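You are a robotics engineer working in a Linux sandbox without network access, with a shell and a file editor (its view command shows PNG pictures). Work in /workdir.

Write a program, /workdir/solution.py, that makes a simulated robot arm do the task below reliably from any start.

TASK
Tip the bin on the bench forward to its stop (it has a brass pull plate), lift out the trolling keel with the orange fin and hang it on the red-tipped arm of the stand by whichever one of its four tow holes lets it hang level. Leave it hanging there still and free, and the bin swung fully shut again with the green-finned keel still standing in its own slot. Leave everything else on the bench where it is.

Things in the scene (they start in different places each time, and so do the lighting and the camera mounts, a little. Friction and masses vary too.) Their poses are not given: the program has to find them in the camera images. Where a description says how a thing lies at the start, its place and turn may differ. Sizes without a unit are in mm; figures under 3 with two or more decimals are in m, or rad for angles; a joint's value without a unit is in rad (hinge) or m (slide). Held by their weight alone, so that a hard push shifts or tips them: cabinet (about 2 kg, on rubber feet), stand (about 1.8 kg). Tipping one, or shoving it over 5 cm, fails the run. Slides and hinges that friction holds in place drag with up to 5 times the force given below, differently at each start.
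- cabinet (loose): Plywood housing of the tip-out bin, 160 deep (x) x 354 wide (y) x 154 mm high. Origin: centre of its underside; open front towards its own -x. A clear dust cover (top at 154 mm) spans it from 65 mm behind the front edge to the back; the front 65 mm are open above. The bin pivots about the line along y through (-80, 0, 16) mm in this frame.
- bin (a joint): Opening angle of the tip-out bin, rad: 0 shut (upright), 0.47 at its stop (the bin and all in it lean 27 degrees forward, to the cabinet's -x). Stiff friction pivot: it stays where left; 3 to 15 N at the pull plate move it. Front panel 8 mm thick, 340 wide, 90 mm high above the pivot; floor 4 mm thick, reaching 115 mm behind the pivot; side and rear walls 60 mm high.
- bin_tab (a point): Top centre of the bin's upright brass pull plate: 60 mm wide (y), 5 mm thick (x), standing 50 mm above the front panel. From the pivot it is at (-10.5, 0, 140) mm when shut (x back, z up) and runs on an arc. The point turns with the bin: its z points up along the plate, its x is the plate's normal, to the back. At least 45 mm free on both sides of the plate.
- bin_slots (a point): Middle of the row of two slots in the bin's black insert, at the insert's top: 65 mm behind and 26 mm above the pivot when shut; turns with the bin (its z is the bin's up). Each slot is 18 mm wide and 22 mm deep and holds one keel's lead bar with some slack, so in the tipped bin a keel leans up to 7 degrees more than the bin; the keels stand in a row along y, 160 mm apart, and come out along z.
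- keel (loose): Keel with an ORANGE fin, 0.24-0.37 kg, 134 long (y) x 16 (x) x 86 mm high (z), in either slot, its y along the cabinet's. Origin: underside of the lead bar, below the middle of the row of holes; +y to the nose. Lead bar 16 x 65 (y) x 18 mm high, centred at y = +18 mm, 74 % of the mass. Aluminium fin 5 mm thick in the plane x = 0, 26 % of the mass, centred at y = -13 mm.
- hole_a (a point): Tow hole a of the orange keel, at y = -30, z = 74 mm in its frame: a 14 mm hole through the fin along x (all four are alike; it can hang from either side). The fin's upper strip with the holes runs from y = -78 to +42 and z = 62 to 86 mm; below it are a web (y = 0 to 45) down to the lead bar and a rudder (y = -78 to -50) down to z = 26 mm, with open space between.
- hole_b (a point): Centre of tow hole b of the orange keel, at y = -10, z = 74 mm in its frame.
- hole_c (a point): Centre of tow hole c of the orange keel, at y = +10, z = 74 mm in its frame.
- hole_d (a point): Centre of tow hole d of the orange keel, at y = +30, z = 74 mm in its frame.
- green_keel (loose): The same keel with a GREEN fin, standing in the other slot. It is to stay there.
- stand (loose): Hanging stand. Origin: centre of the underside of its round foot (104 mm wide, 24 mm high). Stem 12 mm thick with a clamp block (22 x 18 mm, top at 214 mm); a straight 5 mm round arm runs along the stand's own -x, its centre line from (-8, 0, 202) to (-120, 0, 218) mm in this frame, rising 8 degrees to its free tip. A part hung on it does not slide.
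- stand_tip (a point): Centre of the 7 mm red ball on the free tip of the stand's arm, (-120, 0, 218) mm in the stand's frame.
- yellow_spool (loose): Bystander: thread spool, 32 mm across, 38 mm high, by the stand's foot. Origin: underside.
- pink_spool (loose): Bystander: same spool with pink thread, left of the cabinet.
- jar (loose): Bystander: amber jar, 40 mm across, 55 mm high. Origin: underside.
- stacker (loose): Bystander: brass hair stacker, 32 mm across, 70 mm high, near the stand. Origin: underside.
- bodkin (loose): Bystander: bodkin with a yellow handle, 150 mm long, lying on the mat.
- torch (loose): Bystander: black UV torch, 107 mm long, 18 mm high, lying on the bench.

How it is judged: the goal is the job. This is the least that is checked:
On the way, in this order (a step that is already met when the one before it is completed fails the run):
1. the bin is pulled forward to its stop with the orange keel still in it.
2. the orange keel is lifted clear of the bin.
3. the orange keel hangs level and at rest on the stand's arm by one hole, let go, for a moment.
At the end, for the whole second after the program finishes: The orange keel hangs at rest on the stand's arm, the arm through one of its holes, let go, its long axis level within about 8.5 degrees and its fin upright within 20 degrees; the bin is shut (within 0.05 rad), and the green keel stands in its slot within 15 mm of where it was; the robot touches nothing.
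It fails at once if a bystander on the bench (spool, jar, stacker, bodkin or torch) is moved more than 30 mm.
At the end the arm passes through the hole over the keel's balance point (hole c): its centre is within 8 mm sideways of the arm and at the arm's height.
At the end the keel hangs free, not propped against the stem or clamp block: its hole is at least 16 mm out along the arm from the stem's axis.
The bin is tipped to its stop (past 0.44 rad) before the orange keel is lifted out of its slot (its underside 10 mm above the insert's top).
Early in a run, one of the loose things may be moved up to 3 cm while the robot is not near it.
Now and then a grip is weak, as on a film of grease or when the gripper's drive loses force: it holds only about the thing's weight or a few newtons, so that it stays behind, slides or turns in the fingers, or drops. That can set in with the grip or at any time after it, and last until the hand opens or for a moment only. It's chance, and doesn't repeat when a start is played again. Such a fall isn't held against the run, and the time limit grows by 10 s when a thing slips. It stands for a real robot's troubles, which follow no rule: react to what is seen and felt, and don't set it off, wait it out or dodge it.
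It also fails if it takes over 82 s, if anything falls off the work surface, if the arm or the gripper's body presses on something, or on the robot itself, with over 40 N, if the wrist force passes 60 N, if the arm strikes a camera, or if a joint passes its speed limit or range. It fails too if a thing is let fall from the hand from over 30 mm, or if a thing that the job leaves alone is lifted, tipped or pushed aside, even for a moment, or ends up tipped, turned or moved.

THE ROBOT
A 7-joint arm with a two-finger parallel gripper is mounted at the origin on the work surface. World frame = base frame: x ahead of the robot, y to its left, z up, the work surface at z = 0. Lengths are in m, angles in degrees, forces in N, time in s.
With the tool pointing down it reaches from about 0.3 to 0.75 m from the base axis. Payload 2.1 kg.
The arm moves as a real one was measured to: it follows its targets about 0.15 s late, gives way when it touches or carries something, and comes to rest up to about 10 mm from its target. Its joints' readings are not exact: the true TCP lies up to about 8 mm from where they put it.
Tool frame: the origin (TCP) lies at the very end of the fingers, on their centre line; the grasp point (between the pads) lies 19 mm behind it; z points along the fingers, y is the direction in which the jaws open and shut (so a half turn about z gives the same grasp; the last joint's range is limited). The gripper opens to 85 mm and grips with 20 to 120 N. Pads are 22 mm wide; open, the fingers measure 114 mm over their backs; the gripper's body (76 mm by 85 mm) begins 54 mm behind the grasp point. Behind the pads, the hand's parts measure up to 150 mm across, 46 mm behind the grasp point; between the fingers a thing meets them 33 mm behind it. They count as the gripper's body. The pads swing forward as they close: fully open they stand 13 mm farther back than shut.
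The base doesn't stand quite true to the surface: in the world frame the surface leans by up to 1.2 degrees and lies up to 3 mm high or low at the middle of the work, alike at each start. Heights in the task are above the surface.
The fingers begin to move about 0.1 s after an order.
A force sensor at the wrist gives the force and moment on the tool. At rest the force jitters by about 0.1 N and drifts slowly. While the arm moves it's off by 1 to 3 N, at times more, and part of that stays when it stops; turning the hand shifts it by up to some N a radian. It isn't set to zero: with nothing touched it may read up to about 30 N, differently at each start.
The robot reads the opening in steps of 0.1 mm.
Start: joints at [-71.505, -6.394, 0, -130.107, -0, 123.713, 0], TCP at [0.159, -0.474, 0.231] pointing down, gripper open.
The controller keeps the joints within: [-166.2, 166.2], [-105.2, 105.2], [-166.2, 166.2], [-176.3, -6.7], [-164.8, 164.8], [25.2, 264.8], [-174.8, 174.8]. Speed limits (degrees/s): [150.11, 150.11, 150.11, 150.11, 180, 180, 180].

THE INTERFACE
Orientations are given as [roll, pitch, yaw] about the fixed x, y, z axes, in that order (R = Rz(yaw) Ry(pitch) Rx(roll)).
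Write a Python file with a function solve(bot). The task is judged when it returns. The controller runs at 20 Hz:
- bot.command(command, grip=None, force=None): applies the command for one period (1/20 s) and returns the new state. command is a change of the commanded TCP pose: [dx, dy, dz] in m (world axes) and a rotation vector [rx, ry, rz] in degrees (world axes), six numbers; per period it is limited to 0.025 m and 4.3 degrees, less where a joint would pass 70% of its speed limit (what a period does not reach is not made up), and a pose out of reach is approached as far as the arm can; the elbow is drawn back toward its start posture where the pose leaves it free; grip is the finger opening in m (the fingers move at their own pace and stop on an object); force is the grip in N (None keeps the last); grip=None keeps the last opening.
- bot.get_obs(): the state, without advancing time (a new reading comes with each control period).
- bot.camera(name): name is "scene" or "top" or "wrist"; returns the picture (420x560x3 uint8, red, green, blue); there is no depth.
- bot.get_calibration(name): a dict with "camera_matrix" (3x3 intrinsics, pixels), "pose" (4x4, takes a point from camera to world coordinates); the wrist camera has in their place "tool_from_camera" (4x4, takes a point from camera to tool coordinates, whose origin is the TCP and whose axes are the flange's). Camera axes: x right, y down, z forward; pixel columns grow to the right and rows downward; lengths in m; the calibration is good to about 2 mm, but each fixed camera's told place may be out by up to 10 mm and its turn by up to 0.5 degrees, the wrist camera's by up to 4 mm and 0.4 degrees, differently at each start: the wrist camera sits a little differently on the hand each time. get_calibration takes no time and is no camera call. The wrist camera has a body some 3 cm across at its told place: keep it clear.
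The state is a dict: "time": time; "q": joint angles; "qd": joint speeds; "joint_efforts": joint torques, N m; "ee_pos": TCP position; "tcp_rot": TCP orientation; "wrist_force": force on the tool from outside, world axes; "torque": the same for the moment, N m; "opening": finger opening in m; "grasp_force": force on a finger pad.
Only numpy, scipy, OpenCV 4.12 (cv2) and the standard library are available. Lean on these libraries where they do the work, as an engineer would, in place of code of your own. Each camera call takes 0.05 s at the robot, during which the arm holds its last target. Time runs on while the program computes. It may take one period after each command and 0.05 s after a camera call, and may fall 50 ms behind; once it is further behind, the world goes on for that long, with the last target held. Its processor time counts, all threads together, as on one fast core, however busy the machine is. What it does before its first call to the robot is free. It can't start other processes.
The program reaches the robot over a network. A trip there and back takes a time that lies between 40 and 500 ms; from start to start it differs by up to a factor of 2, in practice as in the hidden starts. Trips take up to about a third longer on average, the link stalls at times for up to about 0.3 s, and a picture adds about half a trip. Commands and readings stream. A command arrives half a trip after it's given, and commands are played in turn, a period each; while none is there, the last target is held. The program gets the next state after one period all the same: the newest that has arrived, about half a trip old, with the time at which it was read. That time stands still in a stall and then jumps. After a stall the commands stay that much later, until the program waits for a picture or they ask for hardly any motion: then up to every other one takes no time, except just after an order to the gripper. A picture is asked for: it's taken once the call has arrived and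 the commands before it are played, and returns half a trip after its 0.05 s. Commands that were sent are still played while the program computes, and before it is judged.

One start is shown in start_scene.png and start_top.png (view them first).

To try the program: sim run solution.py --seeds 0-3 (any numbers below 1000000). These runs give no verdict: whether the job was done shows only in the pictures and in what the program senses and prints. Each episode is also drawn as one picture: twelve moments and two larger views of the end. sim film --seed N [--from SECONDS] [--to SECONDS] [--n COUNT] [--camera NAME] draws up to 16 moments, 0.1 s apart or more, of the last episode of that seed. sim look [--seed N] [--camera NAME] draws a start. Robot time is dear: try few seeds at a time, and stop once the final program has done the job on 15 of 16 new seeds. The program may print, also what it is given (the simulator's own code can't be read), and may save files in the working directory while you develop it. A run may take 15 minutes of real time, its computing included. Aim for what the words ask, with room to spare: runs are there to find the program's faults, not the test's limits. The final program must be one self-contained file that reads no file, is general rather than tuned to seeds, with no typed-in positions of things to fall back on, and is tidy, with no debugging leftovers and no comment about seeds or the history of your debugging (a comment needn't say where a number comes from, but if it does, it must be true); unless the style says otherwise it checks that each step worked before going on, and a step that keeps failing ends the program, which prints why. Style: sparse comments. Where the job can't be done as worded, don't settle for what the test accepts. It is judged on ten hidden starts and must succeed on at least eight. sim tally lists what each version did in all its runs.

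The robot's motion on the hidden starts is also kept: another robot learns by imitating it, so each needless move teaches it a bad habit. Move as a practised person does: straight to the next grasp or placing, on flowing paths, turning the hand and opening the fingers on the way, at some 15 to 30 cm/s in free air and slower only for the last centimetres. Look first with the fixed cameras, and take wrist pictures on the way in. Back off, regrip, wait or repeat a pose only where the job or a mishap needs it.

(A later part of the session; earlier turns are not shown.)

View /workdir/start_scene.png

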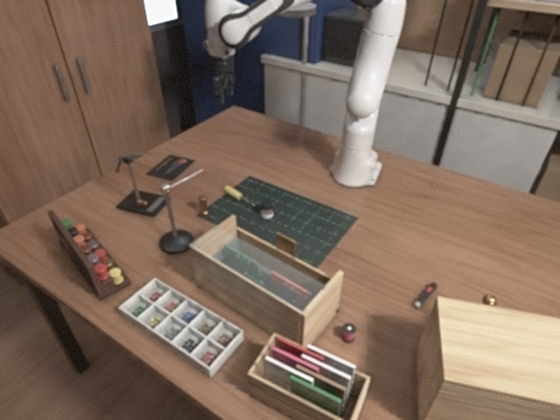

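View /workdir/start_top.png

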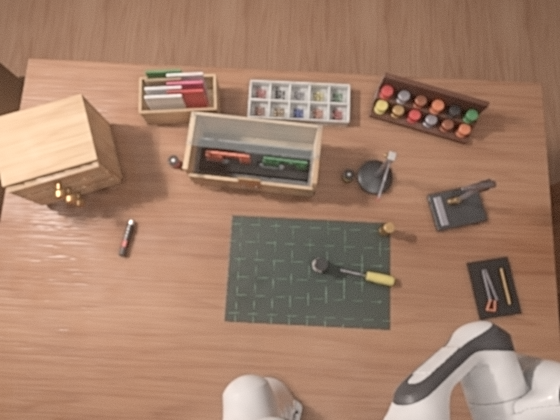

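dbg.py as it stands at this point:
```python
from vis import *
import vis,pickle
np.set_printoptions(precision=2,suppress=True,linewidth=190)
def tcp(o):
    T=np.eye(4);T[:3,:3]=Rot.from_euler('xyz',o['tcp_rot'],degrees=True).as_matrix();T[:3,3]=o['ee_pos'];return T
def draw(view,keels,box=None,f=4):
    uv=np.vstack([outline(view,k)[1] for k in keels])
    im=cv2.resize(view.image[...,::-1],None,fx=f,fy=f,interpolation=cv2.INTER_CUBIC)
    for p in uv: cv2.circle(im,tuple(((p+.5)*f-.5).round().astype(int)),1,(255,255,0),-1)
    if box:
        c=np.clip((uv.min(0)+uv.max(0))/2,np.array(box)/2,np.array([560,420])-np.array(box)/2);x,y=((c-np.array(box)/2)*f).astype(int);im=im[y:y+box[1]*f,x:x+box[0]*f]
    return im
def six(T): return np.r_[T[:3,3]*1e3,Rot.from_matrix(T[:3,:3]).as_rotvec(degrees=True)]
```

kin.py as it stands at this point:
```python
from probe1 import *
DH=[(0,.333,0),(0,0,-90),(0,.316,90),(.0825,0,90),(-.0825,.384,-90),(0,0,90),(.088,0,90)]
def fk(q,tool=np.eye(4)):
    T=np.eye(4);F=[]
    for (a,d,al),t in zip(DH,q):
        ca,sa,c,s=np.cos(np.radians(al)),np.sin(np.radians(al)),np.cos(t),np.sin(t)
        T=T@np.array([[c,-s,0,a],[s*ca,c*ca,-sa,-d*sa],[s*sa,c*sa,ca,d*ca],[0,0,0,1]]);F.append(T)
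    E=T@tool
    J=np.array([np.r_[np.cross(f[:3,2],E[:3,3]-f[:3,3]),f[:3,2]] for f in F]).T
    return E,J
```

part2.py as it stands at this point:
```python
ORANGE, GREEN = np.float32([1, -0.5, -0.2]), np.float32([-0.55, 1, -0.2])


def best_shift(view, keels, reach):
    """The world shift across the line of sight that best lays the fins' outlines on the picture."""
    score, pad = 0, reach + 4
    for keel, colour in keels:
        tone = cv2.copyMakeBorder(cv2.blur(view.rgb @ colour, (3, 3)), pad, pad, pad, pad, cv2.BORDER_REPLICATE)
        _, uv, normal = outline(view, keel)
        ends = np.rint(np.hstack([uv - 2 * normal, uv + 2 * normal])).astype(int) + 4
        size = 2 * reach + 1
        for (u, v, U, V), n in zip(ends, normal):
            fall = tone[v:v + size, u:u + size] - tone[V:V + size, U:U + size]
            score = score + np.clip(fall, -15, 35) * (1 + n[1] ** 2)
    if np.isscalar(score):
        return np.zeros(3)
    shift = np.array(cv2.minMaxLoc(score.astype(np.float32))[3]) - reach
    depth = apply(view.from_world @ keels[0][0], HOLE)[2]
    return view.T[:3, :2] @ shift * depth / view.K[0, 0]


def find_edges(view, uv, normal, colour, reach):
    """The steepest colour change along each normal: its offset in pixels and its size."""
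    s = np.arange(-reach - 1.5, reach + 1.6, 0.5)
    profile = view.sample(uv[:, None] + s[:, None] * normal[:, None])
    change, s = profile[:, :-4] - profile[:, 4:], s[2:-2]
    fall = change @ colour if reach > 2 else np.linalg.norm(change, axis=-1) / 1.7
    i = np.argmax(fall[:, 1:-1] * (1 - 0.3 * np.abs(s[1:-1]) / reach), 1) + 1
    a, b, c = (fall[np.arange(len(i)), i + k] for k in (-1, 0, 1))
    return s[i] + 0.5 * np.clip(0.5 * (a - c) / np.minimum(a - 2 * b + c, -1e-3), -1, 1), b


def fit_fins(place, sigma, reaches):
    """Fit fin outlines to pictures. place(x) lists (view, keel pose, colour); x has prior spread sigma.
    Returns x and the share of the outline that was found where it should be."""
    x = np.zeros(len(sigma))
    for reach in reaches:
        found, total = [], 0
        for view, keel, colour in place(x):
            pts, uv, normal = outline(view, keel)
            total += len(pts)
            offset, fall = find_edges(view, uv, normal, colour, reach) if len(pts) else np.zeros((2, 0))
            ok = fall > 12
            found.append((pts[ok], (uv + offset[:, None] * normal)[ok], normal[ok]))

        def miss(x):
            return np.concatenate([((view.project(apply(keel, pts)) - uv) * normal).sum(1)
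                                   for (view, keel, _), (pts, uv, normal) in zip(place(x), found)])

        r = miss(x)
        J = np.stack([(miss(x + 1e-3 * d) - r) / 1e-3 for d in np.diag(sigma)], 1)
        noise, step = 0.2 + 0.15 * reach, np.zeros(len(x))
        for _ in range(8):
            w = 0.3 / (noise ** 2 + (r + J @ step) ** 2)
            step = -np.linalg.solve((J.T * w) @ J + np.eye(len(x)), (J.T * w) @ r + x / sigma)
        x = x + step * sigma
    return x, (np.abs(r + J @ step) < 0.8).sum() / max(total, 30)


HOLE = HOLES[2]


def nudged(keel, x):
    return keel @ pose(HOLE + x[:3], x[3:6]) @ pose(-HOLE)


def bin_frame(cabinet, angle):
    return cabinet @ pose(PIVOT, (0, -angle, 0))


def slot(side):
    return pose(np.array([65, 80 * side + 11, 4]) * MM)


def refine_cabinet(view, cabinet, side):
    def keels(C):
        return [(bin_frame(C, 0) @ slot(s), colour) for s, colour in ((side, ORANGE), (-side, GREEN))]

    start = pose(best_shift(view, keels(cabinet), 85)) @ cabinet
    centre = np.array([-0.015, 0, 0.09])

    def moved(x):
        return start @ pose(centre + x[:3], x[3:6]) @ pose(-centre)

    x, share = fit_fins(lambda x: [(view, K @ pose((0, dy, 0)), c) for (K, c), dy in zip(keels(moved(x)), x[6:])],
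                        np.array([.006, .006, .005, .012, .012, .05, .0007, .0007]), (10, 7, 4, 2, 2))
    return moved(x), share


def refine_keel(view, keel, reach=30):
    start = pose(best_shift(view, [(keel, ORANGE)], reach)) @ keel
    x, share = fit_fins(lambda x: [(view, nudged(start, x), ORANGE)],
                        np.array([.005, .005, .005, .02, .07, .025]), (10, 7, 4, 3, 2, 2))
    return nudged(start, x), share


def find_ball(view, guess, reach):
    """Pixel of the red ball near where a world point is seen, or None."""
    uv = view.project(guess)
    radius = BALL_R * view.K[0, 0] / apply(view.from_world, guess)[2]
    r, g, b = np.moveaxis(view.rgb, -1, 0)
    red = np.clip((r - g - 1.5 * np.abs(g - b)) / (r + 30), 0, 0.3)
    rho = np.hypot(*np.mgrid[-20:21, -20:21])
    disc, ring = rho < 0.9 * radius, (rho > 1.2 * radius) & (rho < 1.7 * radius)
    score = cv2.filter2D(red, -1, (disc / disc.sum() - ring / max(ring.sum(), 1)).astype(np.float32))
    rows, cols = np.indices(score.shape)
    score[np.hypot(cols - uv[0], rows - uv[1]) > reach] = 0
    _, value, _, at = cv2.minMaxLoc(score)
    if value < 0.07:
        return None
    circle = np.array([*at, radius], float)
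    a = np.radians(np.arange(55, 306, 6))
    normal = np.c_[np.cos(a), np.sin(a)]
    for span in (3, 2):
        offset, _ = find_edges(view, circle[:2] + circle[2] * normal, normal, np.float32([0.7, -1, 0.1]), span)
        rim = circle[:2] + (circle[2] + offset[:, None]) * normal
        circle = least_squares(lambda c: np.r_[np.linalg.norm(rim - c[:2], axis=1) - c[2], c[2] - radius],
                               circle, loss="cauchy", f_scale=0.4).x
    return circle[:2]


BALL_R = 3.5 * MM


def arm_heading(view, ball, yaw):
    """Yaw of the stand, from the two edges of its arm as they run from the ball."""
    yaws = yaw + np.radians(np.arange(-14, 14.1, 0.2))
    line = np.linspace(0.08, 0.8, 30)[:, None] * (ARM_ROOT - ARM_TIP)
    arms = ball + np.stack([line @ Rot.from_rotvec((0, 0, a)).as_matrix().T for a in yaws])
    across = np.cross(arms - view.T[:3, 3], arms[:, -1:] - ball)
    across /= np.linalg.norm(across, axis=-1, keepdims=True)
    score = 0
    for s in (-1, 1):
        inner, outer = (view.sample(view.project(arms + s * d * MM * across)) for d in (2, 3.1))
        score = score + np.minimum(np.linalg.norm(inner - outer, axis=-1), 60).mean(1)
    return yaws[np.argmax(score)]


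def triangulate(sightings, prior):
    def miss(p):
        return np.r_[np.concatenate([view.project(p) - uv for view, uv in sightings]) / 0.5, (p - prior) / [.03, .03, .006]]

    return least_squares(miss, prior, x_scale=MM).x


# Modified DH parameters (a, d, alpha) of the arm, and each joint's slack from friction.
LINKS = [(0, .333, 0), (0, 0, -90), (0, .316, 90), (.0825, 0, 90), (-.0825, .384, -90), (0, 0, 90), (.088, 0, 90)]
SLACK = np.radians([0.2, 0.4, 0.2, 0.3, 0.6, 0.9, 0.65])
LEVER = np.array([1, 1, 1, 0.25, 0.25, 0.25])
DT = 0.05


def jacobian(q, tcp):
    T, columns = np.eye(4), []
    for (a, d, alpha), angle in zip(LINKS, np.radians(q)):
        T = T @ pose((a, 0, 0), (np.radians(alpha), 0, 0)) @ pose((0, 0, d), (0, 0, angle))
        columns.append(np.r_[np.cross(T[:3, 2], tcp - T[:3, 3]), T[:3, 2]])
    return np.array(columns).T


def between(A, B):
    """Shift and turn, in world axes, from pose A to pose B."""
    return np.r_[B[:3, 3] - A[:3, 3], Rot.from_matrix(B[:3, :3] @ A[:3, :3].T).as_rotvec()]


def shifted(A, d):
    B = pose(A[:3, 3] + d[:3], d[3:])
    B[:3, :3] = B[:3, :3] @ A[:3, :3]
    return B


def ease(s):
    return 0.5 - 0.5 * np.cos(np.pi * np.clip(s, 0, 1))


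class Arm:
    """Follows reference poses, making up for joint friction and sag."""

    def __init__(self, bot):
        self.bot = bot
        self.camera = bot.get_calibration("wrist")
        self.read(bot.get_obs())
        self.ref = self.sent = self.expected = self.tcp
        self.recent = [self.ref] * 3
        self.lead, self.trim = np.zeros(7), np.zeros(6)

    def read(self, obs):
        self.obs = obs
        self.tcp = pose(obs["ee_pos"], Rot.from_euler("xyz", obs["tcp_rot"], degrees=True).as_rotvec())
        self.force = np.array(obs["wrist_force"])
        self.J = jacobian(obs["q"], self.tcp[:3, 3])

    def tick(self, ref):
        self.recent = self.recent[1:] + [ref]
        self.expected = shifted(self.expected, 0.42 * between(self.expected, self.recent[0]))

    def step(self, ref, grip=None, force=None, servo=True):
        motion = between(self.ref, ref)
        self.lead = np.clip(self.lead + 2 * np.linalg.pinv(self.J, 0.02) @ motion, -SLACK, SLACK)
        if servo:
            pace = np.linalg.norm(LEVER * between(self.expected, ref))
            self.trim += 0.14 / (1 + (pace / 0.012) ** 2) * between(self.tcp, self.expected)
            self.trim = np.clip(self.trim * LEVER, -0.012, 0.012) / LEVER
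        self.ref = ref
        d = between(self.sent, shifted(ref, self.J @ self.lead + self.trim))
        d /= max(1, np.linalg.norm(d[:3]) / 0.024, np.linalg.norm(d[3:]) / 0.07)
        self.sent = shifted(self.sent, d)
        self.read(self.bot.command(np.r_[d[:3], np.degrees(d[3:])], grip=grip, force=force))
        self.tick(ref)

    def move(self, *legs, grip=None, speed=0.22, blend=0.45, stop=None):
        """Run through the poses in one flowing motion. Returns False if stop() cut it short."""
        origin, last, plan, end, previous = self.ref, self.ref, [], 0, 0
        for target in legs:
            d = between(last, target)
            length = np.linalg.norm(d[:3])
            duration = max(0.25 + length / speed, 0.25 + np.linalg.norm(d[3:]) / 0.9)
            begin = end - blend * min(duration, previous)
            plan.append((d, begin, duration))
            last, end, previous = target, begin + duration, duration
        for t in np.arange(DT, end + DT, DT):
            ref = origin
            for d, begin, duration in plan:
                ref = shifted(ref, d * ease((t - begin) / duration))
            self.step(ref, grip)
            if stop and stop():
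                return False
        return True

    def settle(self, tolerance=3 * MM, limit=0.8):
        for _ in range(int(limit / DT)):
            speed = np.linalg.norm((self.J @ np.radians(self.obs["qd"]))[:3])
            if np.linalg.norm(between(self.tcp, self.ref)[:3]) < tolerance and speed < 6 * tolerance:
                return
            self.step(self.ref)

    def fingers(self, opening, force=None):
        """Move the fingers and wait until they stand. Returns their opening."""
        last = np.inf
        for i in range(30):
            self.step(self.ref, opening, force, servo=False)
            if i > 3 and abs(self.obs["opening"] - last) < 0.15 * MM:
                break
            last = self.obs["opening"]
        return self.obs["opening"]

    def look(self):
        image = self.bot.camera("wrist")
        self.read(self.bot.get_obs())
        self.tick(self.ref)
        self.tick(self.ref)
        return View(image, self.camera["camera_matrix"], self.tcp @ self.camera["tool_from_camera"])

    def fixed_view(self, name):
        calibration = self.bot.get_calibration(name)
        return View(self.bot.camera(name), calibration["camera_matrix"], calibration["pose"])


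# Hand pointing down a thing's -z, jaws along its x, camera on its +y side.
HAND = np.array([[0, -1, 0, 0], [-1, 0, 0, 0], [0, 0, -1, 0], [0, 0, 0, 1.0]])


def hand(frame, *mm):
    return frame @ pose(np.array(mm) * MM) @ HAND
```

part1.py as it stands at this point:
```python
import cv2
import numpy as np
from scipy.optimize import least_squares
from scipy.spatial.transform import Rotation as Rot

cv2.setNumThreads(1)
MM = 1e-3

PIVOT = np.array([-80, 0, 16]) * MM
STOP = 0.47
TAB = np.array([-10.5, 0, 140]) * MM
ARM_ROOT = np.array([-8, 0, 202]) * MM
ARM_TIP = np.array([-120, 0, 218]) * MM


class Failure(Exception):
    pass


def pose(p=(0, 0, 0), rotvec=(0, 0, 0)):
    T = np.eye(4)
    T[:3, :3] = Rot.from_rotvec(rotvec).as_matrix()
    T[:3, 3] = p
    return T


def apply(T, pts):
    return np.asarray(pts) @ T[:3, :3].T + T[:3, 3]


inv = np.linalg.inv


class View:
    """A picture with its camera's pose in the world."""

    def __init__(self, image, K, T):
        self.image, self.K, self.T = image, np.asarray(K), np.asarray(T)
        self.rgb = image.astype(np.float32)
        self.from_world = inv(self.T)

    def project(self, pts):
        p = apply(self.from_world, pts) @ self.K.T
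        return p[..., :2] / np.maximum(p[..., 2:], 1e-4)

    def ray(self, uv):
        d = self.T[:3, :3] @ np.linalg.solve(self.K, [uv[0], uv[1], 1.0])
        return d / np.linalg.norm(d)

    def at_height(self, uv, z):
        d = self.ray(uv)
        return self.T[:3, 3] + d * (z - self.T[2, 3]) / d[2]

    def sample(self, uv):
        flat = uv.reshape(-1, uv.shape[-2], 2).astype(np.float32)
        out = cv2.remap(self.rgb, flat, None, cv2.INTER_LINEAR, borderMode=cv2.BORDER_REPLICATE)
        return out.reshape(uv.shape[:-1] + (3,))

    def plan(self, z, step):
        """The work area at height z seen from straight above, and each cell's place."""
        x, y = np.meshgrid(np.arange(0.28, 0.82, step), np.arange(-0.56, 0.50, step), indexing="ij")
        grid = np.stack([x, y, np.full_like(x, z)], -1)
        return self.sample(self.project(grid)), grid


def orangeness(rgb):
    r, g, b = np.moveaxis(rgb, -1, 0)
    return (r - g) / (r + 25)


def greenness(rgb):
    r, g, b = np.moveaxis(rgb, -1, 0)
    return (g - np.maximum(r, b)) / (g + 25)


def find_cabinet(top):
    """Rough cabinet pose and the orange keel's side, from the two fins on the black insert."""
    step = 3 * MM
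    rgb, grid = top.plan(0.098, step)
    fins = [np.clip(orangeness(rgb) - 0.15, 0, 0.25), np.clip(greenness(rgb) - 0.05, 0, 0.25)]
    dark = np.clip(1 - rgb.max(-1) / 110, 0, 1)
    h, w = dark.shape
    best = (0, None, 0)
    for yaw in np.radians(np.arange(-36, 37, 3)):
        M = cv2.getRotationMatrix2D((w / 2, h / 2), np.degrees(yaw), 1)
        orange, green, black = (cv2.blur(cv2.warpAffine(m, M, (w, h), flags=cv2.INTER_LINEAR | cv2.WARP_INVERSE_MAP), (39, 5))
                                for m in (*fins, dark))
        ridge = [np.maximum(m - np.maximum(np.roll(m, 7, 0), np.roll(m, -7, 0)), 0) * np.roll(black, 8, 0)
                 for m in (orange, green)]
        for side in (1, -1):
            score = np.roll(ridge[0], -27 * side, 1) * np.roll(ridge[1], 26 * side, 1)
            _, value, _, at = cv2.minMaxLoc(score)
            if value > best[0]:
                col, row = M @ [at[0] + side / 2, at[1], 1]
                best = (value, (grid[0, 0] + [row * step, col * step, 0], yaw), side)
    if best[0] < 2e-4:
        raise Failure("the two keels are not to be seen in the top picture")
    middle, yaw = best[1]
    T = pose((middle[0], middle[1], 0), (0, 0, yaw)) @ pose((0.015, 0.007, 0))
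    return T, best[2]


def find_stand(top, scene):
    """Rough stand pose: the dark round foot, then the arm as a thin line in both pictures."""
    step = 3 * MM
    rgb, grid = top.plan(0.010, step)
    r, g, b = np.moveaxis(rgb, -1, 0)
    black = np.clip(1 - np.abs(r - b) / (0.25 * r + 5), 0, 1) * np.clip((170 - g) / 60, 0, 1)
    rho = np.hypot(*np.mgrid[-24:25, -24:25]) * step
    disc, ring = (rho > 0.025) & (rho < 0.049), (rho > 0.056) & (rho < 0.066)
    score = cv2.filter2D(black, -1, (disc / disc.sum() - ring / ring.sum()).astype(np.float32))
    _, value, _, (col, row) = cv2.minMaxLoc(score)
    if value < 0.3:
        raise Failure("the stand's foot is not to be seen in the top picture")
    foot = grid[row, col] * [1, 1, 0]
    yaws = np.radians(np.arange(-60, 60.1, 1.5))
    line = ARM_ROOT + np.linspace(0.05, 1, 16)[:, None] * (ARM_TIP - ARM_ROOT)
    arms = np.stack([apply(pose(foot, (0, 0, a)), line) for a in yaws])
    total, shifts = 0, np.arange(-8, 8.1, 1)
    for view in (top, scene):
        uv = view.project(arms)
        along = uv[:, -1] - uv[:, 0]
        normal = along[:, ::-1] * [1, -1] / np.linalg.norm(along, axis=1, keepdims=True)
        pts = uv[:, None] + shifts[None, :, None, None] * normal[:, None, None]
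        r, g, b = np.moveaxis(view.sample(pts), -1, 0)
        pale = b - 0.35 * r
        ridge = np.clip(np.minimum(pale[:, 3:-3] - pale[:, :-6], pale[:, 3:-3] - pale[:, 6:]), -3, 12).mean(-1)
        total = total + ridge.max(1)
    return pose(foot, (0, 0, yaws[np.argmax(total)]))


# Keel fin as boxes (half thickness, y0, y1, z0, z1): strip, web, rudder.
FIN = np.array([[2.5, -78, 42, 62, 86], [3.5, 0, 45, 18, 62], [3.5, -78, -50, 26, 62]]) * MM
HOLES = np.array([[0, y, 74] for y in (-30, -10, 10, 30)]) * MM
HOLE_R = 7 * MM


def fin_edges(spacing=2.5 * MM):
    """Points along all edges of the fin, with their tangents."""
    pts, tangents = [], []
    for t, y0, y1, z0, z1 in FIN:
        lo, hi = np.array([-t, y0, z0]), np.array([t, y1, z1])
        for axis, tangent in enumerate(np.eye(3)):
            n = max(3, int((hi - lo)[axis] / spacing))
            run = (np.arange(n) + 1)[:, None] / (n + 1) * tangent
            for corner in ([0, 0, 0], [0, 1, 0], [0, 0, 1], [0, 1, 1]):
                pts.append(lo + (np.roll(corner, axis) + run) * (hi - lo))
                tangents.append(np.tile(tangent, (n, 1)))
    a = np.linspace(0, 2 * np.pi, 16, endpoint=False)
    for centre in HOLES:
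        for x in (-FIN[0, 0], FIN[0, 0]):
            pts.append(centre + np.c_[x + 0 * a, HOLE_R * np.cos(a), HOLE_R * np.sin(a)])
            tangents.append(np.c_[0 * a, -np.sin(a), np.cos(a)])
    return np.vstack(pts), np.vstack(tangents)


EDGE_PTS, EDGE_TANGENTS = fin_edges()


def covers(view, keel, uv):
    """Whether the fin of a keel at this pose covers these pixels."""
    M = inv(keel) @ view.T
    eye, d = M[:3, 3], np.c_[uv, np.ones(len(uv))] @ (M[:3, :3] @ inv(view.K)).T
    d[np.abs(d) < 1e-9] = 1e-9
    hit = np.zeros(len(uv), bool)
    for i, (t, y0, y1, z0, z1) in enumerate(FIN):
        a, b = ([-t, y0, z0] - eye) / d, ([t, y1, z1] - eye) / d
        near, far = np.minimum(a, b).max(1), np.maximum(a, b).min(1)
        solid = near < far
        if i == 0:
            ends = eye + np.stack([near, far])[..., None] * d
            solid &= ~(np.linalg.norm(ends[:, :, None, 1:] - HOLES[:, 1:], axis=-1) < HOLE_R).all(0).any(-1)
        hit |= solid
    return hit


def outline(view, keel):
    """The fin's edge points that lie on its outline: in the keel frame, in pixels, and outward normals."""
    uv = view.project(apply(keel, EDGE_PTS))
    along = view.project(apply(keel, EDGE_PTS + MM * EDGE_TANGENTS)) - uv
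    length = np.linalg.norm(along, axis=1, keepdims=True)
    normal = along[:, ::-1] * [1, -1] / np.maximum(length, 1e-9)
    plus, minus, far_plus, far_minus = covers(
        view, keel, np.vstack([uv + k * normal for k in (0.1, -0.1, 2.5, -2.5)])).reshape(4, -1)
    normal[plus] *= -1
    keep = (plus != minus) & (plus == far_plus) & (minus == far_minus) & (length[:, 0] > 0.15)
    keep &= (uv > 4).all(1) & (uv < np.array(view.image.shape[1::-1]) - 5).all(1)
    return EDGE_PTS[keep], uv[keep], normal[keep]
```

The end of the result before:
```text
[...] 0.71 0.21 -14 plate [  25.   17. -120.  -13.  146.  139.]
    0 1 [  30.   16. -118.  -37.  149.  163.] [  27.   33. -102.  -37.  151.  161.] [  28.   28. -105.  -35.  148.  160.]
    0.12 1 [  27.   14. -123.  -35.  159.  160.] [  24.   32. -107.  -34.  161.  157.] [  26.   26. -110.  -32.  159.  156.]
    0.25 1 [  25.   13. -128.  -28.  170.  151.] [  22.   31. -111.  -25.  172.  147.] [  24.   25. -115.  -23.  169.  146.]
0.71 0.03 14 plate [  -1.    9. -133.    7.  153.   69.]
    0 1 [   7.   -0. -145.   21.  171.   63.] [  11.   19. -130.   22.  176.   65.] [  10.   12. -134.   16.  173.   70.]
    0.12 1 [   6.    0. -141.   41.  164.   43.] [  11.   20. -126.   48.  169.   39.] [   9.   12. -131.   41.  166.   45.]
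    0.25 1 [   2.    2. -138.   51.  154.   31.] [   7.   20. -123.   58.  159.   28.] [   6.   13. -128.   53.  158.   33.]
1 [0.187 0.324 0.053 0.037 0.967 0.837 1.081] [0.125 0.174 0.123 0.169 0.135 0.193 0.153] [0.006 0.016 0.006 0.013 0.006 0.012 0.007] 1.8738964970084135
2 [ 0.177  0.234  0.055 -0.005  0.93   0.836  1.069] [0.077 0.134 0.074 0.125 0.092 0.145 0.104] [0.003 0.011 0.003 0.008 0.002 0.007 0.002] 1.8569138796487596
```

```bash
cd /workdir; python3 -c "
import pickle,cv2,numpy as np
a=pickle.load(open('data/r0.pkl','rb'))['pics']
z=lambda im,x,y,w=70,h=200:cv2.resize(im[y:y+h,x:x+w,::-1],None,fx=6,fy=6,interpolation=cv2.INTER_CUBIC)
cv2.imwrite('t.png',np.hstack([z(a[6][1],235,80),z(a[7][1],235,80),z(a[10][1],235,80),z(a[12][1],255,90)]))
"
```

View /workdir/t.png

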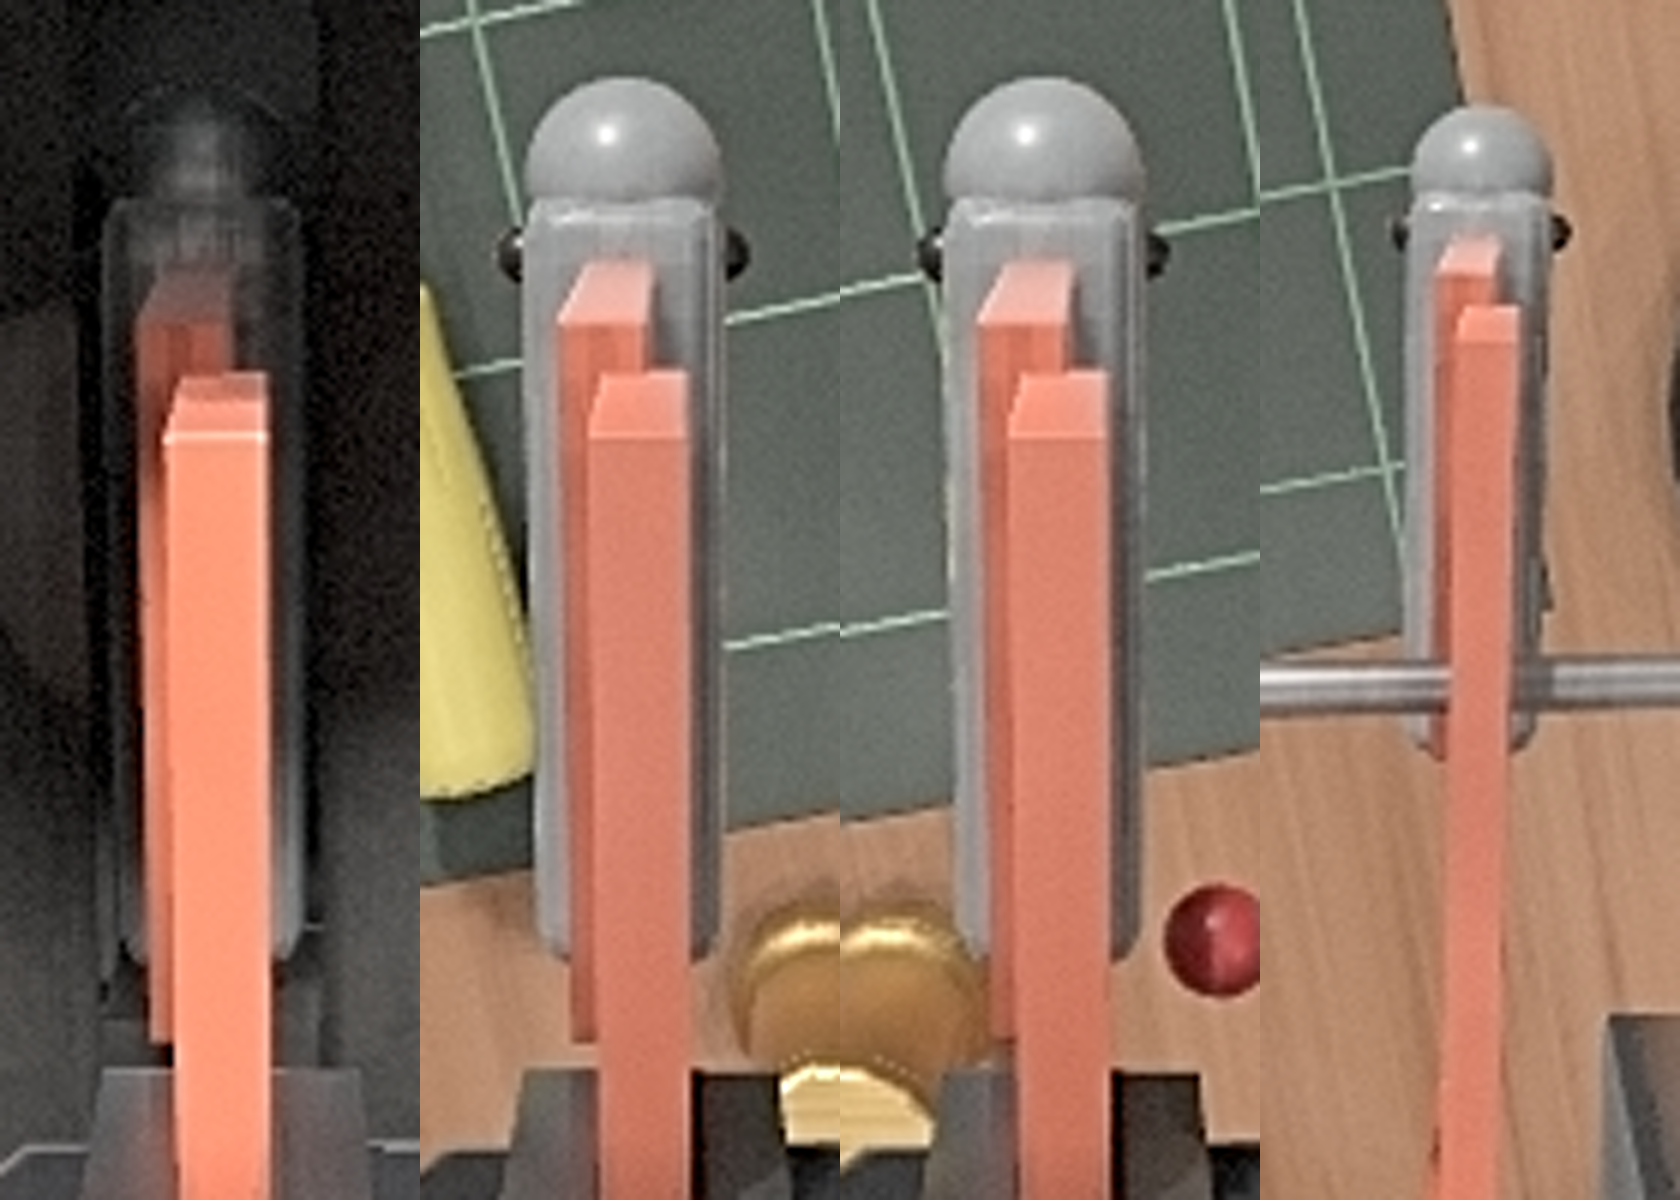

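```bash
cd /workdir; cat > solution.py <<'E'
"""Tip the bin, hang the orange keel on the stand by its balance hole, and shut the bin."""
import cv2
import numpy as np
from numpy.linalg import inv, norm
from scipy.optimize import least_squares
from scipy.spatial.transform import Rotation as Rot

cv2.setNumThreads(1)
MM = 1e-3
DT = 0.05

PIVOT = np.array([-80, 0, 16]) * MM
STOP = 0.47
ARM_ROOT = np.array([-8, 0, 202]) * MM
ARM_TIP = np.array([-120, 0, 218]) * MM
ARM_SLOPE = 16 / 112
BALL_R = 3.5 * MM

# The fin as boxes: strip, web, rudder. In the pictures the strip stands 2.5 mm off the web's plane.
FIN = np.array([[[0, -78, 62], [5, 42, 86]],
                [[-2.5, 0, 18], [2.5, 45, 62]],
                [[-2.5, -78, 26], [2.5, -50, 62]]]) * MM
HOLES = np.array([[2.5, y, 74] for y in (-30, -10, 10, 30)]) * MM
HOLE, HOLE_R = HOLES[2], 7 * MM
NOSE, NOSE_R = np.array([0, 50.5, 9]) * MM, 8 * MM
ORANGE, GREEN = np.float32([1, -0.5, -0.2]), np.float32([-0.55, 1, -0.2])


class Failure(Exception):
    pass


# ---------------------------------------------------------------- geometry

def pose(p=(0, 0, 0), rotvec=(0, 0, 0)):
    T = np.eye(4)
    T[:3, :3] = cv2.Rodrigues(np.array(rotvec, float))[0]
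    T[:3, 3] = p
    return T


def offset(*mm):
    return pose(np.array(mm) * MM)


def apply(T, pts):
    return np.asarray(pts) @ T[:3, :3].T + T[:3, 3]


def between(A, B):
    """Shift and turn, in world axes, from pose A to pose B."""
    return np.r_[B[:3, 3] - A[:3, 3], Rot.from_matrix(B[:3, :3] @ A[:3, :3].T).as_rotvec()]


def shifted(A, d):
    B = pose(A[:3, 3] + d[:3], d[3:])
    B[:3, :3] = B[:3, :3] @ A[:3, :3]
    return B


def heading(T):
    return np.arctan2(T[1, 0], T[0, 0])


def bin_frame(cabinet, angle):
    return cabinet @ pose(PIVOT, (0, -angle, 0))


def slot(side):
    return offset(65, 80 * side + 11, 4)


def nudged(keel, x):
    return keel @ pose(HOLE + x[:3], x[3:6]) @ pose(-HOLE)


# ---------------------------------------------------------------- fixed cameras

class View:
    """A picture with its camera's pose in the world."""

    def __init__(self, image, K, T):
        self.rgb, self.K, self.T = image.astype(np.float32), np.asarray(K), np.asarray(T)
        self.from_world = inv(self.T)
        self.last_row = image.shape[0] - 5

    def project(self, pts):
        p = apply(self.from_world, pts) @ self.K.T
        return p[..., :2] / np.maximum(p[..., 2:], 1e-4)

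    def sample(self, uv):
        flat = uv.reshape(-1, uv.shape[-2], 2).astype(np.float32)
        out = cv2.remap(self.rgb, flat, None, cv2.INTER_LINEAR, borderMode=cv2.BORDER_REPLICATE)
        return out.reshape(uv.shape[:-1] + (3,))

    def plan(self, z, step):
        """The work area at height z as seen from straight above, and each cell's place."""
        x, y = np.meshgrid(np.arange(0.25, 0.82, step), np.arange(-0.56, 0.50, step), indexing="ij")
        grid = np.stack([x, y, np.full_like(x, z)], -1)
        return self.sample(self.project(grid)), grid


def find_cabinet(top):
    """Rough cabinet pose and the orange keel's side, from the two fins on the black insert."""
    step = 3 * MM
    rgb, grid = top.plan(0.098, step)
    r, g, b = np.moveaxis(rgb, -1, 0)
    maps = (np.clip((r - g) / (r + 25) - 0.15, 0, 0.25),
            np.clip((g - np.maximum(r, b)) / (g + 25) - 0.05, 0, 0.25),
            np.clip(1 - rgb.max(-1) / 130, 0, 1))
    h, w = r.shape
    best, found = 2e-4, None
    for yaw in np.arange(-36.0, 37, 3):
        M = cv2.getRotationMatrix2D((w / 2, h / 2), yaw, 1)
        *fins, black = (cv2.blur(cv2.warpAffine(m, M, (w, h), flags=cv2.INTER_LINEAR | cv2.WARP_INVERSE_MAP), (39, 5))
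                        for m in maps)
        orange, green = (np.maximum(m - np.maximum(np.roll(m, 7, 0), np.roll(m, -7, 0)), 0) * np.roll(black, 8, 0)
                         for m in fins)
        for side in (1, -1):
            _, value, _, at = cv2.minMaxLoc(np.roll(orange, -27 * side, 1) * np.roll(green, 26 * side, 1))
            if value > best:
                col, row = M @ [at[0] + side / 2, at[1], 1]
                middle = grid[0, 0] * [1, 1, 0] + [row * step, col * step, 0]
                best, found = value, (pose(middle, (0, 0, np.radians(yaw))) @ offset(13, 7, 0), side)
    if found is None:
        raise Failure("the two keels are not to be seen in the top picture")
    return found


def find_stand(top, scene):
    """Rough stand pose, or None: a dark round foot with a thin pale arm over it in both pictures."""
    step = 3 * MM
    rgb, grid = top.plan(0.010, step)
    r, g, b = np.moveaxis(rgb, -1, 0)
    black = np.clip(1.4 - np.abs(r - b) / (0.25 * r + 5), 0, 1) * np.clip((190 - g) / 60, 0, 1)
    rho = np.hypot(*np.mgrid[-24:25, -24:25]) * step
    disc, ring = (rho > 0.025) & (rho < 0.049), (rho > 0.056) & (rho < 0.066)
    score = cv2.filter2D(black, -1, (disc / disc.sum() - ring / ring.sum()).astype(np.float32))
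    yaws = np.radians(np.arange(-60, 60.1, 1.5))
    line = ARM_ROOT + np.linspace(0.05, 1, 16)[:, None] * (ARM_TIP - ARM_ROOT)
    arms = np.stack([apply(pose(rotvec=(0, 0, a)), line) for a in yaws])
    best, found = 3.0, None
    for _ in range(4):
        _, roundness, _, (col, row) = cv2.minMaxLoc(score)
        cv2.circle(score, (col, row), 18, 0, -1)
        foot, support = grid[row, col] * [1, 1, 0], 0
        for view in (top, scene):
            uv = view.project(foot + arms)
            along = uv[:, -1] - uv[:, 0]
            normal = along[:, ::-1] * [1, -1] / norm(along, axis=1, keepdims=True)
            pale = view.sample(uv[:, None] + np.arange(-9, 10)[:, None, None] * normal[:, None, None]) @ [-0.35, 0, 1]
            ridge = np.minimum(pale[:, 3:-3] - pale[:, :-6], pale[:, 3:-3] - pale[:, 6:])
            support = support + np.clip(ridge, -3, 12).mean(-1).max(1)
        if roundness * support.max() > best:
            best, found = roundness * support.max(), pose(foot, (0, 0, yaws[np.argmax(support)]))
    return found


# ---------------------------------------------------------------- wrist camera

def fin_edges():
    """Points along all edges of the fin, with their tangents."""
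    pts, tangents = [], []
    for lo, hi in FIN:
        for axis, tangent in enumerate(np.eye(3)):
            n = max(4, int((hi - lo)[axis] / (2.5 * MM)))
            run = (np.arange(n) + 1)[:, None] / (n + 1) * tangent
            for corner in ([0, 0, 0], [0, 1, 0], [0, 0, 1], [0, 1, 1]):
                pts.append(lo + (np.roll(corner, axis) + run) * (hi - lo))
                tangents.append(np.tile(tangent, (n, 1)))
    a = np.linspace(0, 2 * np.pi, 16, endpoint=False)
    for _, y, z in HOLES:
        for x in FIN[0, :, 0]:
            pts.append(np.c_[x + 0 * a, y + HOLE_R * np.cos(a), z + HOLE_R * np.sin(a)])
            tangents.append(np.c_[0 * a, -np.sin(a), np.cos(a)])
    return np.vstack(pts), np.vstack(tangents)


EDGE_PTS, EDGE_TANGENTS = fin_edges()


def covers(view, keel, uv):
    """Whether the fin of a keel at this pose covers these pixels."""
    M = inv(keel) @ view.T
    eye, d = M[:3, 3], np.c_[uv, np.ones(len(uv))] @ (M[:3, :3] @ inv(view.K)).T
    d[np.abs(d) < 1e-9] = 1e-9
    hit = np.zeros(len(uv), bool)
    for i, (lo, hi) in enumerate(FIN):
        a, b = (lo - eye) / d, (hi - eye) / d
        near, far = np.minimum(a, b).max(1), np.maximum(a, b).min(1)
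        solid = near < far
        if i == 0:
            ends = eye + np.stack([near[solid], far[solid]])[..., None] * d[solid]
            solid[solid] = ~(norm(ends[:, :, None, 1:] - HOLES[:, 1:], axis=-1) < HOLE_R).all(0).any(-1)
        hit |= solid
    return hit


def in_picture(view, uv):
    return (uv > 4).all(-1) & (uv < [view.rgb.shape[1] - 5, view.last_row]).all(-1)


def outline(view, keel):
    """The fin's outline: points in the keel frame, their pixels and their outward normals."""
    uv = view.project(apply(keel, EDGE_PTS))
    along = view.project(apply(keel, EDGE_PTS + MM * EDGE_TANGENTS)) - uv
    length = norm(along, axis=1, keepdims=True)
    normal = along[:, ::-1] * [1, -1] / np.maximum(length, 1e-9)
    probes = np.vstack([uv + k * normal for k in (0.1, -0.1, 2.5, -2.5)])
    plus, minus, far_plus, far_minus = covers(view, keel, probes).reshape(4, -1)
    normal[plus] *= -1
    keep = (plus != minus) & (plus == far_plus) & (minus == far_minus) & (length[:, 0] > 0.15) & in_picture(view, uv)
    return EDGE_PTS[keep], uv[keep], normal[keep]


def best_shift(view, keels, reach):
    """The shift across the line of sight that best lays the fins' outlines on the picture."""
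    size, pad = 2 * reach + 1, reach + 4
    score = np.zeros((size, size), np.float32)
    score[reach, reach] = 1
    for keel, colour in keels:
        tone = cv2.copyMakeBorder(cv2.blur(view.rgb @ colour, (3, 3)), pad, pad, pad, pad, cv2.BORDER_REPLICATE)
        _, uv, normal = outline(view, keel)
        ends = np.rint(np.hstack([uv - 2 * normal, uv + 2 * normal])).astype(int) + 4
        for (u, v, U, V), n in zip(ends, normal):
            fall = tone[v:v + size, u:u + size] - tone[V:V + size, U:U + size]
            score += np.clip(fall, -15, 35) * float(1 + 2 * n[1] ** 2)
    shift = np.array(cv2.minMaxLoc(score)[3]) - reach
    depth = apply(view.from_world @ keels[0][0], HOLE)[2]
    return view.T[:3, :2] @ shift * depth / view.K[0, 0]


def find_edges(view, uv, normal, colour, reach):
    """The steepest colour change along each normal: its offset in pixels and its size."""
    if not len(uv):
        return np.zeros((2, 0))
    s = np.arange(-reach - 1.5, reach + 1.6, 0.5)
    profile = view.sample(uv[:, None] + s[:, None] * normal[:, None])
    change, s = profile[:, :-4] - profile[:, 4:], s[2:-2]
    fall = change @ colour if reach > 2 else norm(change, axis=-1) / 1.7
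    i = np.argmax(fall[:, 1:-1] * (1 - 0.3 * np.abs(s[1:-1]) / reach), 1) + 1
    a, b, c = (fall[np.arange(len(i)), i + k] for k in (-1, 0, 1))
    return s[i] + 0.5 * np.clip(0.5 * (a - c) / np.minimum(a - 2 * b + c, -1e-3), -1, 1), b


def fit_outlines(place, sigma, reaches, trace=outline):
    """Fit keel outlines to pictures. place(x) lists (view, keel pose, colour); x has the prior spread sigma.
    Returns x and the share of the outline that was found where it should be."""
    x = np.zeros(len(sigma))
    for reach in reaches:
        found, total = [], 0
        for view, keel, colour in place(x):
            pts, uv, normal = trace(view, keel)
            total += len(pts)
            along, fall = find_edges(view, uv, normal, colour, reach)
            ok = fall > 12
            found.append((pts[ok], (uv + along[:, None] * normal)[ok], normal[ok]))

        def miss(x):
            return np.concatenate([((view.project(apply(keel, pts)) - uv) * normal).sum(1)
                                   for (view, keel, _), (pts, uv, normal) in zip(place(x), found)])

        r = miss(x)
        J = np.stack([(miss(x + 1e-2 * d) - r) / 1e-2 for d in np.diag(sigma)], 1)
        noise, step = 0.2 + 0.15 * reach, np.zeros(len(x))
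        for _ in range(8):
            w = 0.3 / (noise ** 2 + (r + J @ step) ** 2)
            step = -np.linalg.solve((J.T * w) @ J + np.eye(len(x)), (J.T * w) @ r + x / sigma)
        x = x + step * sigma
    return x, (np.abs(r + J @ step) < 0.8).sum() / max(total, 30)
E
cp solution.py part1.py
cat > t7.py <<'E'
from solution import *
import solution as S,pickle
from dbg import tcp,six
d=pickle.load(open('data/r0.pkl','rb'))['pics']
def V(p): return View(p[1],p[3]['camera_matrix'],tcp(p[2])@p[3]['tool_from_camera'])
HAND = np.array([[0, -1, 0, 0], [-1, 0, 0, 0], [0, 0, -1, 0], [0, 0, 0, 1.0]])
K=tcp(d[5][2])@inv(offset(4,-12,57)@HAND)
ims=[]
def draw(v,k,extra=[],f=6):
    im=cv2.resize(v.rgb.astype('u1')[...,::-1],None,fx=f,fy=f,interpolation=cv2.INTER_CUBIC);uv=outline(v,k)[1]
    for p in list(uv)+list(extra): cv2.circle(im,tuple(((p+.5)*f-.5).round().astype(int)),1,(255,255,0),-1)
    x,y=(uv.min(0)-[15,40]).astype(int).clip(0);return im[y*f:(y+200)*f,x*f:(x+70)*f]
for i in (3,4,5):
    v=V(d[i]);k=pose(best_shift(v,[(K,ORANGE)],30))@K
    x,sh=fit_outlines(lambda x:[(v,nudged(k,x),ORANGE)],np.array([.005,.005,.005,.02,.07,.025]),(10,7,4,3,2,2));k=nudged(k,x)
    print(i,six(inv(K)@k@pose(HOLE)),sh)
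    if i==3: ims.append(draw(v,k))
for i in (6,7,8,9,10,11,12):
    v=V(d[i]);K=tcp(d[i][2])@inv(offset(1,-12,57+56*(i==12))@HAND);v.last_row=256 if i<12 else 400
    k=pose(best_shift(v,[(K,ORANGE)],10))@K
    x,sh=fit_outlines(lambda x:[(v,nudged(k,x),ORANGE)],np.array([.005,.005,.005,.03,.03,.025]),(4,3,2,2));k=nudged(k,x)
    print(i,six(inv(K)@k@pose(HOLE)),sh)
    a=np.linspace(0,np.pi,12);e=np.r_[NOSE+NOSE_R*np.c_[np.cos(a),np.sin(a),0*a],np.array([[s*8,y,16] for s in(1,-1) for y in(-14.5,-10,0,10,20,30,50.5)]+[[x,-14.5,17] for x in range(-7,8)])*MM]
    if i in(7,10,12): ims.append(draw(v,k,v.project(apply(k,e))))
cv2.imwrite('t.png',np.hstack(ims))
E
python3 t7.py
```

View /workdir/t.png

```text
3 [ 1.84 10.33 75.1   0.62 -1.03  0.69] 0.770949720670391
4 [ 5.84  8.52 74.61  0.43 -1.19  0.44] 0.8175182481751825
5 [ 2.77 10.14 75.15  1.13 -0.62  0.39] 0.8823529411764706
6 [ 2.91  9.85 77.18  0.62  0.59  0.23] 0.922077922077922
7 [ 2.98  9.89 76.94  0.47  0.66  0.24] 0.9558823529411765
8 [ 2.96  9.9  77.09  0.52  0.55  0.24] 1.0
9 [ 2.91  9.8  75.74  0.54  0.69  0.16] 0.9420289855072463
10 [ 2.95  9.83 75.92  0.52  0.66  0.28] 0.9565217391304348
11 [ 2.97  9.91 76.93  0.44  0.66  0.27] 0.9210526315789473
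12 [11.29 13.09 72.22 -0.41 -2.65 -0.84] 0.6461538461538462
```

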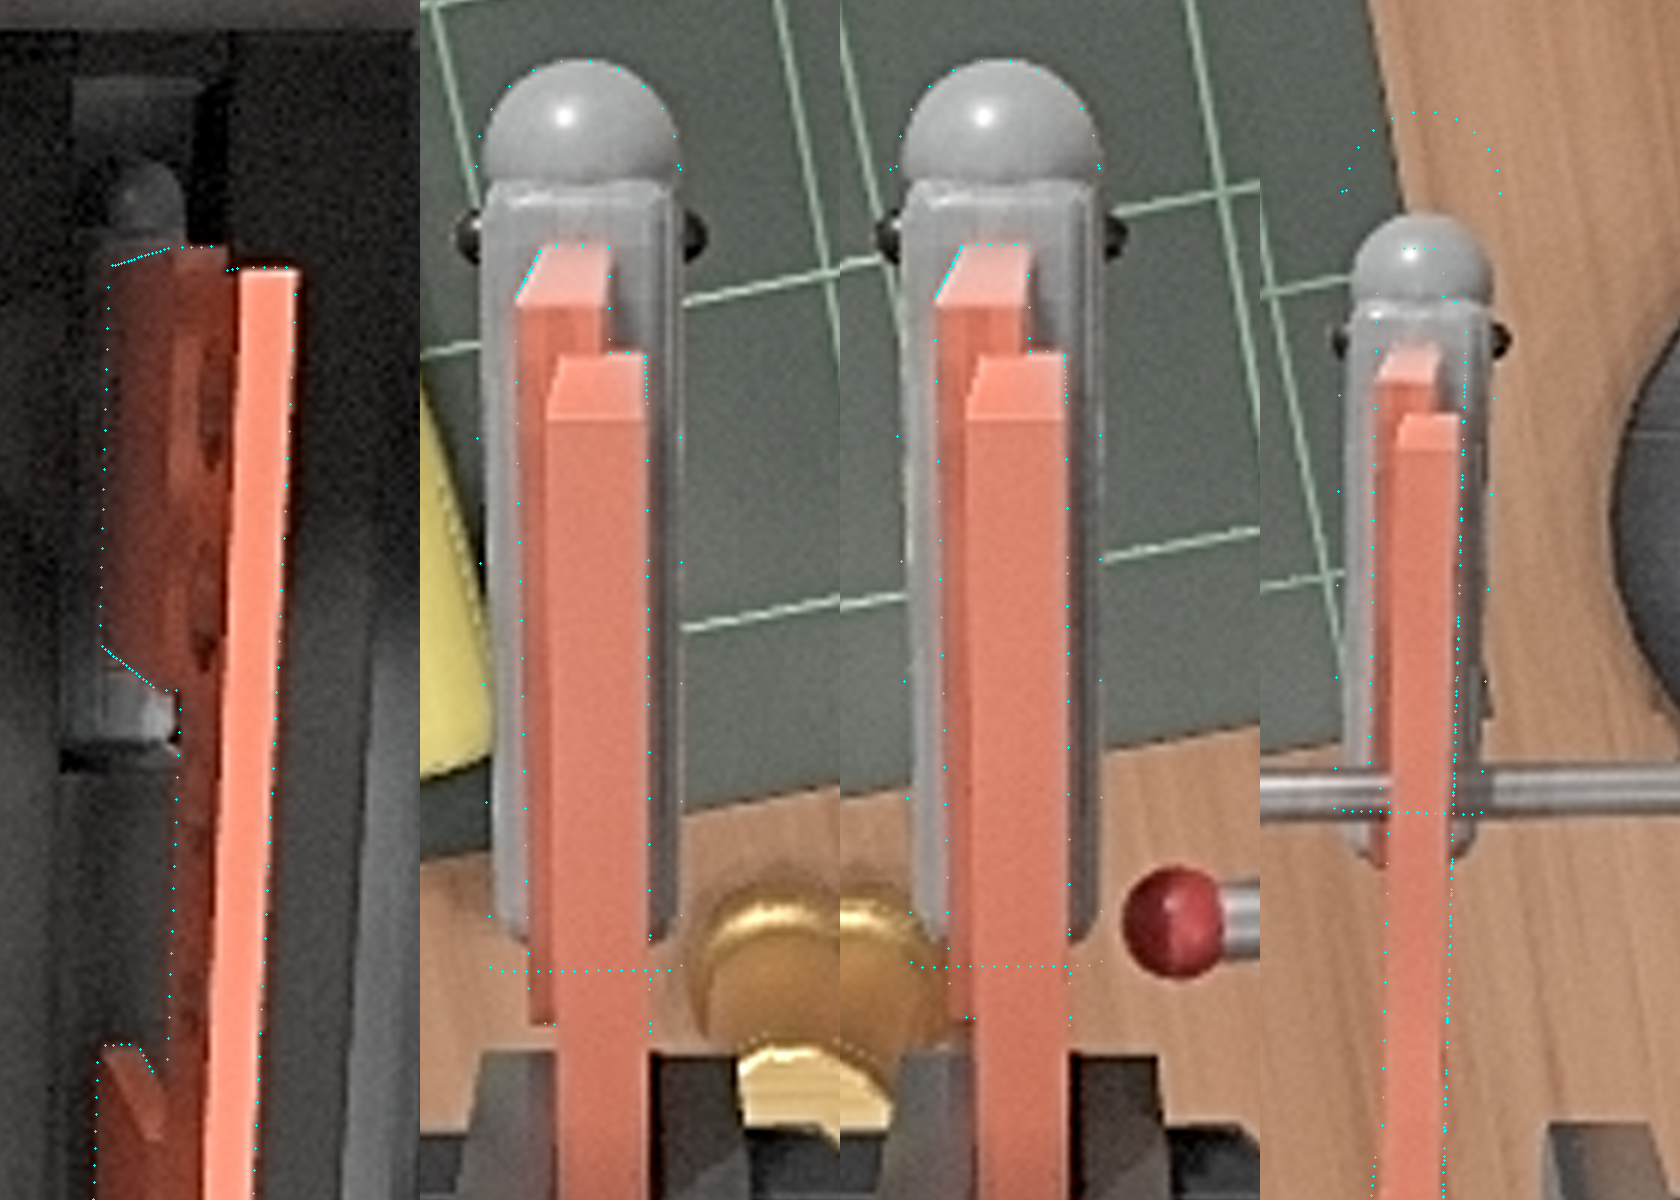

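```bash
cd /workdir; python3 - <<'E'
from kin import *
np.set_printoptions(precision=1,suppress=True,linewidth=190)
d=pickle.load(open('data/r0.pkl','rb'))
for i,p in enumerate(d['pics'][2:],2):
    o=p[2];E,J=fk(np.radians(o['q']),pose((0,0,.2804)));pr=d['log'][p[4]-1][2]
    print(i,o['time'],pr['time'],(J@np.radians(o['qd']))*[1e3,1e3,1e3,57,57,57],(o['ee_pos']-pr['ee_pos'])*1e3,o['q'],o['qd'])
E
```

```text
2 3.4333 3.3167 [ -7.8 -12.6   7.9  -2.3   0.8  -0.6] [-1.  -1.2  0.4] [ -18.9    2.3   38.9 -119.3   -1.2  121.1  116.7] [ 13.4  -2.1 -14.    0.   -0.2  -2.8   0.1]
3 10.325 10.1833 [-9.1  6.6  3.4  0.4  1.8  1.6] [-1.3  1.4  0.9] [ -13.1   -9.1   44.5 -146.5  -30.8  159.4  155.9] [ 13.6   0.5 -12.6  -0.1   2.2  -1.9  -3.3]
4 11.8417 11.725 [  8.5 -15.1  29.3  -2.1  -3.3  -1. ] [ 1.5 -1.9  3.5] [   3.7    6.9   25.6 -130.9  -40.2  152.5  158.2] [ 10.2  -4.4 -10.8  -0.7   0.1  -1.    0. ]
5 13.6083 13.4917 [-3.3  4.1 -6.8  1.3  2.1 -1.1] [-0.4  0.4 -1. ] [  18.4   16.8    7.5 -127.   -48.6  159.3  165.6] [ 5.2  0.6 -5.   0.   7.7  0.9 -4.7]
6 14.125 14.0083 [ 0.4  0.9 -0.4 -0.3  0.2 -0.2] [ 0.1 -0.  -0.1] [  20.8   16.9    5.2 -127.   -46.8  159.6  164.4] [ 6.1 -0.  -5.9  0.   3.4  0.5 -2.1]
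7 18.725 18.575 [ 2.8  3.8 11.5 -0.6 -1.1  0.1] [0.6 0.4 1.5] [ -12.9   -6.3  -22.7 -131.3   -3.5  125.2   68.7] [-7.9 -1.5  8.4 -0.4  0.6 -0.  -0.1]
8 20.6417 20.525 [-0.   0.9 -0.9  0.1  0.   0.2] [-0. -0. -0.] [ -23.1   -0.1  -12.5 -127.    -0.1  127.3   66.9] [-4.1  0.   4.2 -0.1  0.1  0.  -0.2]
9 22.0083 21.8917 [ 3.5  4.6  0.5  0.1 -0.2  0.6] [ 0.3  0.5 -0. ] [ -26.7    2.7   -7.9 -122.5    0.5  124.6   66.8] [-2.2 -0.1  2.8  0.   0.   0.  -0. ]
10 23.575 23.4583 [ 0.5 -0.9  0.3 -0.  -0.2 -0.1] [ 0.1 -0.1  0.1] [ -29.3    3.4   -5.  -121.9    0.5  125.    66.8] [-1.4 -0.   1.3  0.   0.   0.2  0. ]
11 25.5333 25.425 [-2.   0.3 -0.5  0.8  1.2 -0.1] [ 0.7 -0.3 -0.1] [ -30.1   10.7   -2.6 -113.6    0.5  125.2   68.6] [-0.6  0.8  0.6  1.4 -0.  -2.1 -0. ]
12 28.7 28.2417 [-1.1 -1.7  0.5  0.  -0.1 -0.2] [ -4.   2. -17.] [ -30.9    7.7   -1.6 -107.6    0.5  113.1   68.6] [-0.2 -0.1 -0.  -0.   0.1  0.  -0. ]
13 37.6333 37.35 [-18.6  -8.7 -33.7  -1.1   3.8   0.6] [-6.  -5.2 -7.8] [  -1.9    1.8   21.6 -119.2   -0.5  119.9  115.6] [ 7.5  1.4 -7.7 -2.5 -0.  -0.  -0.8]
```

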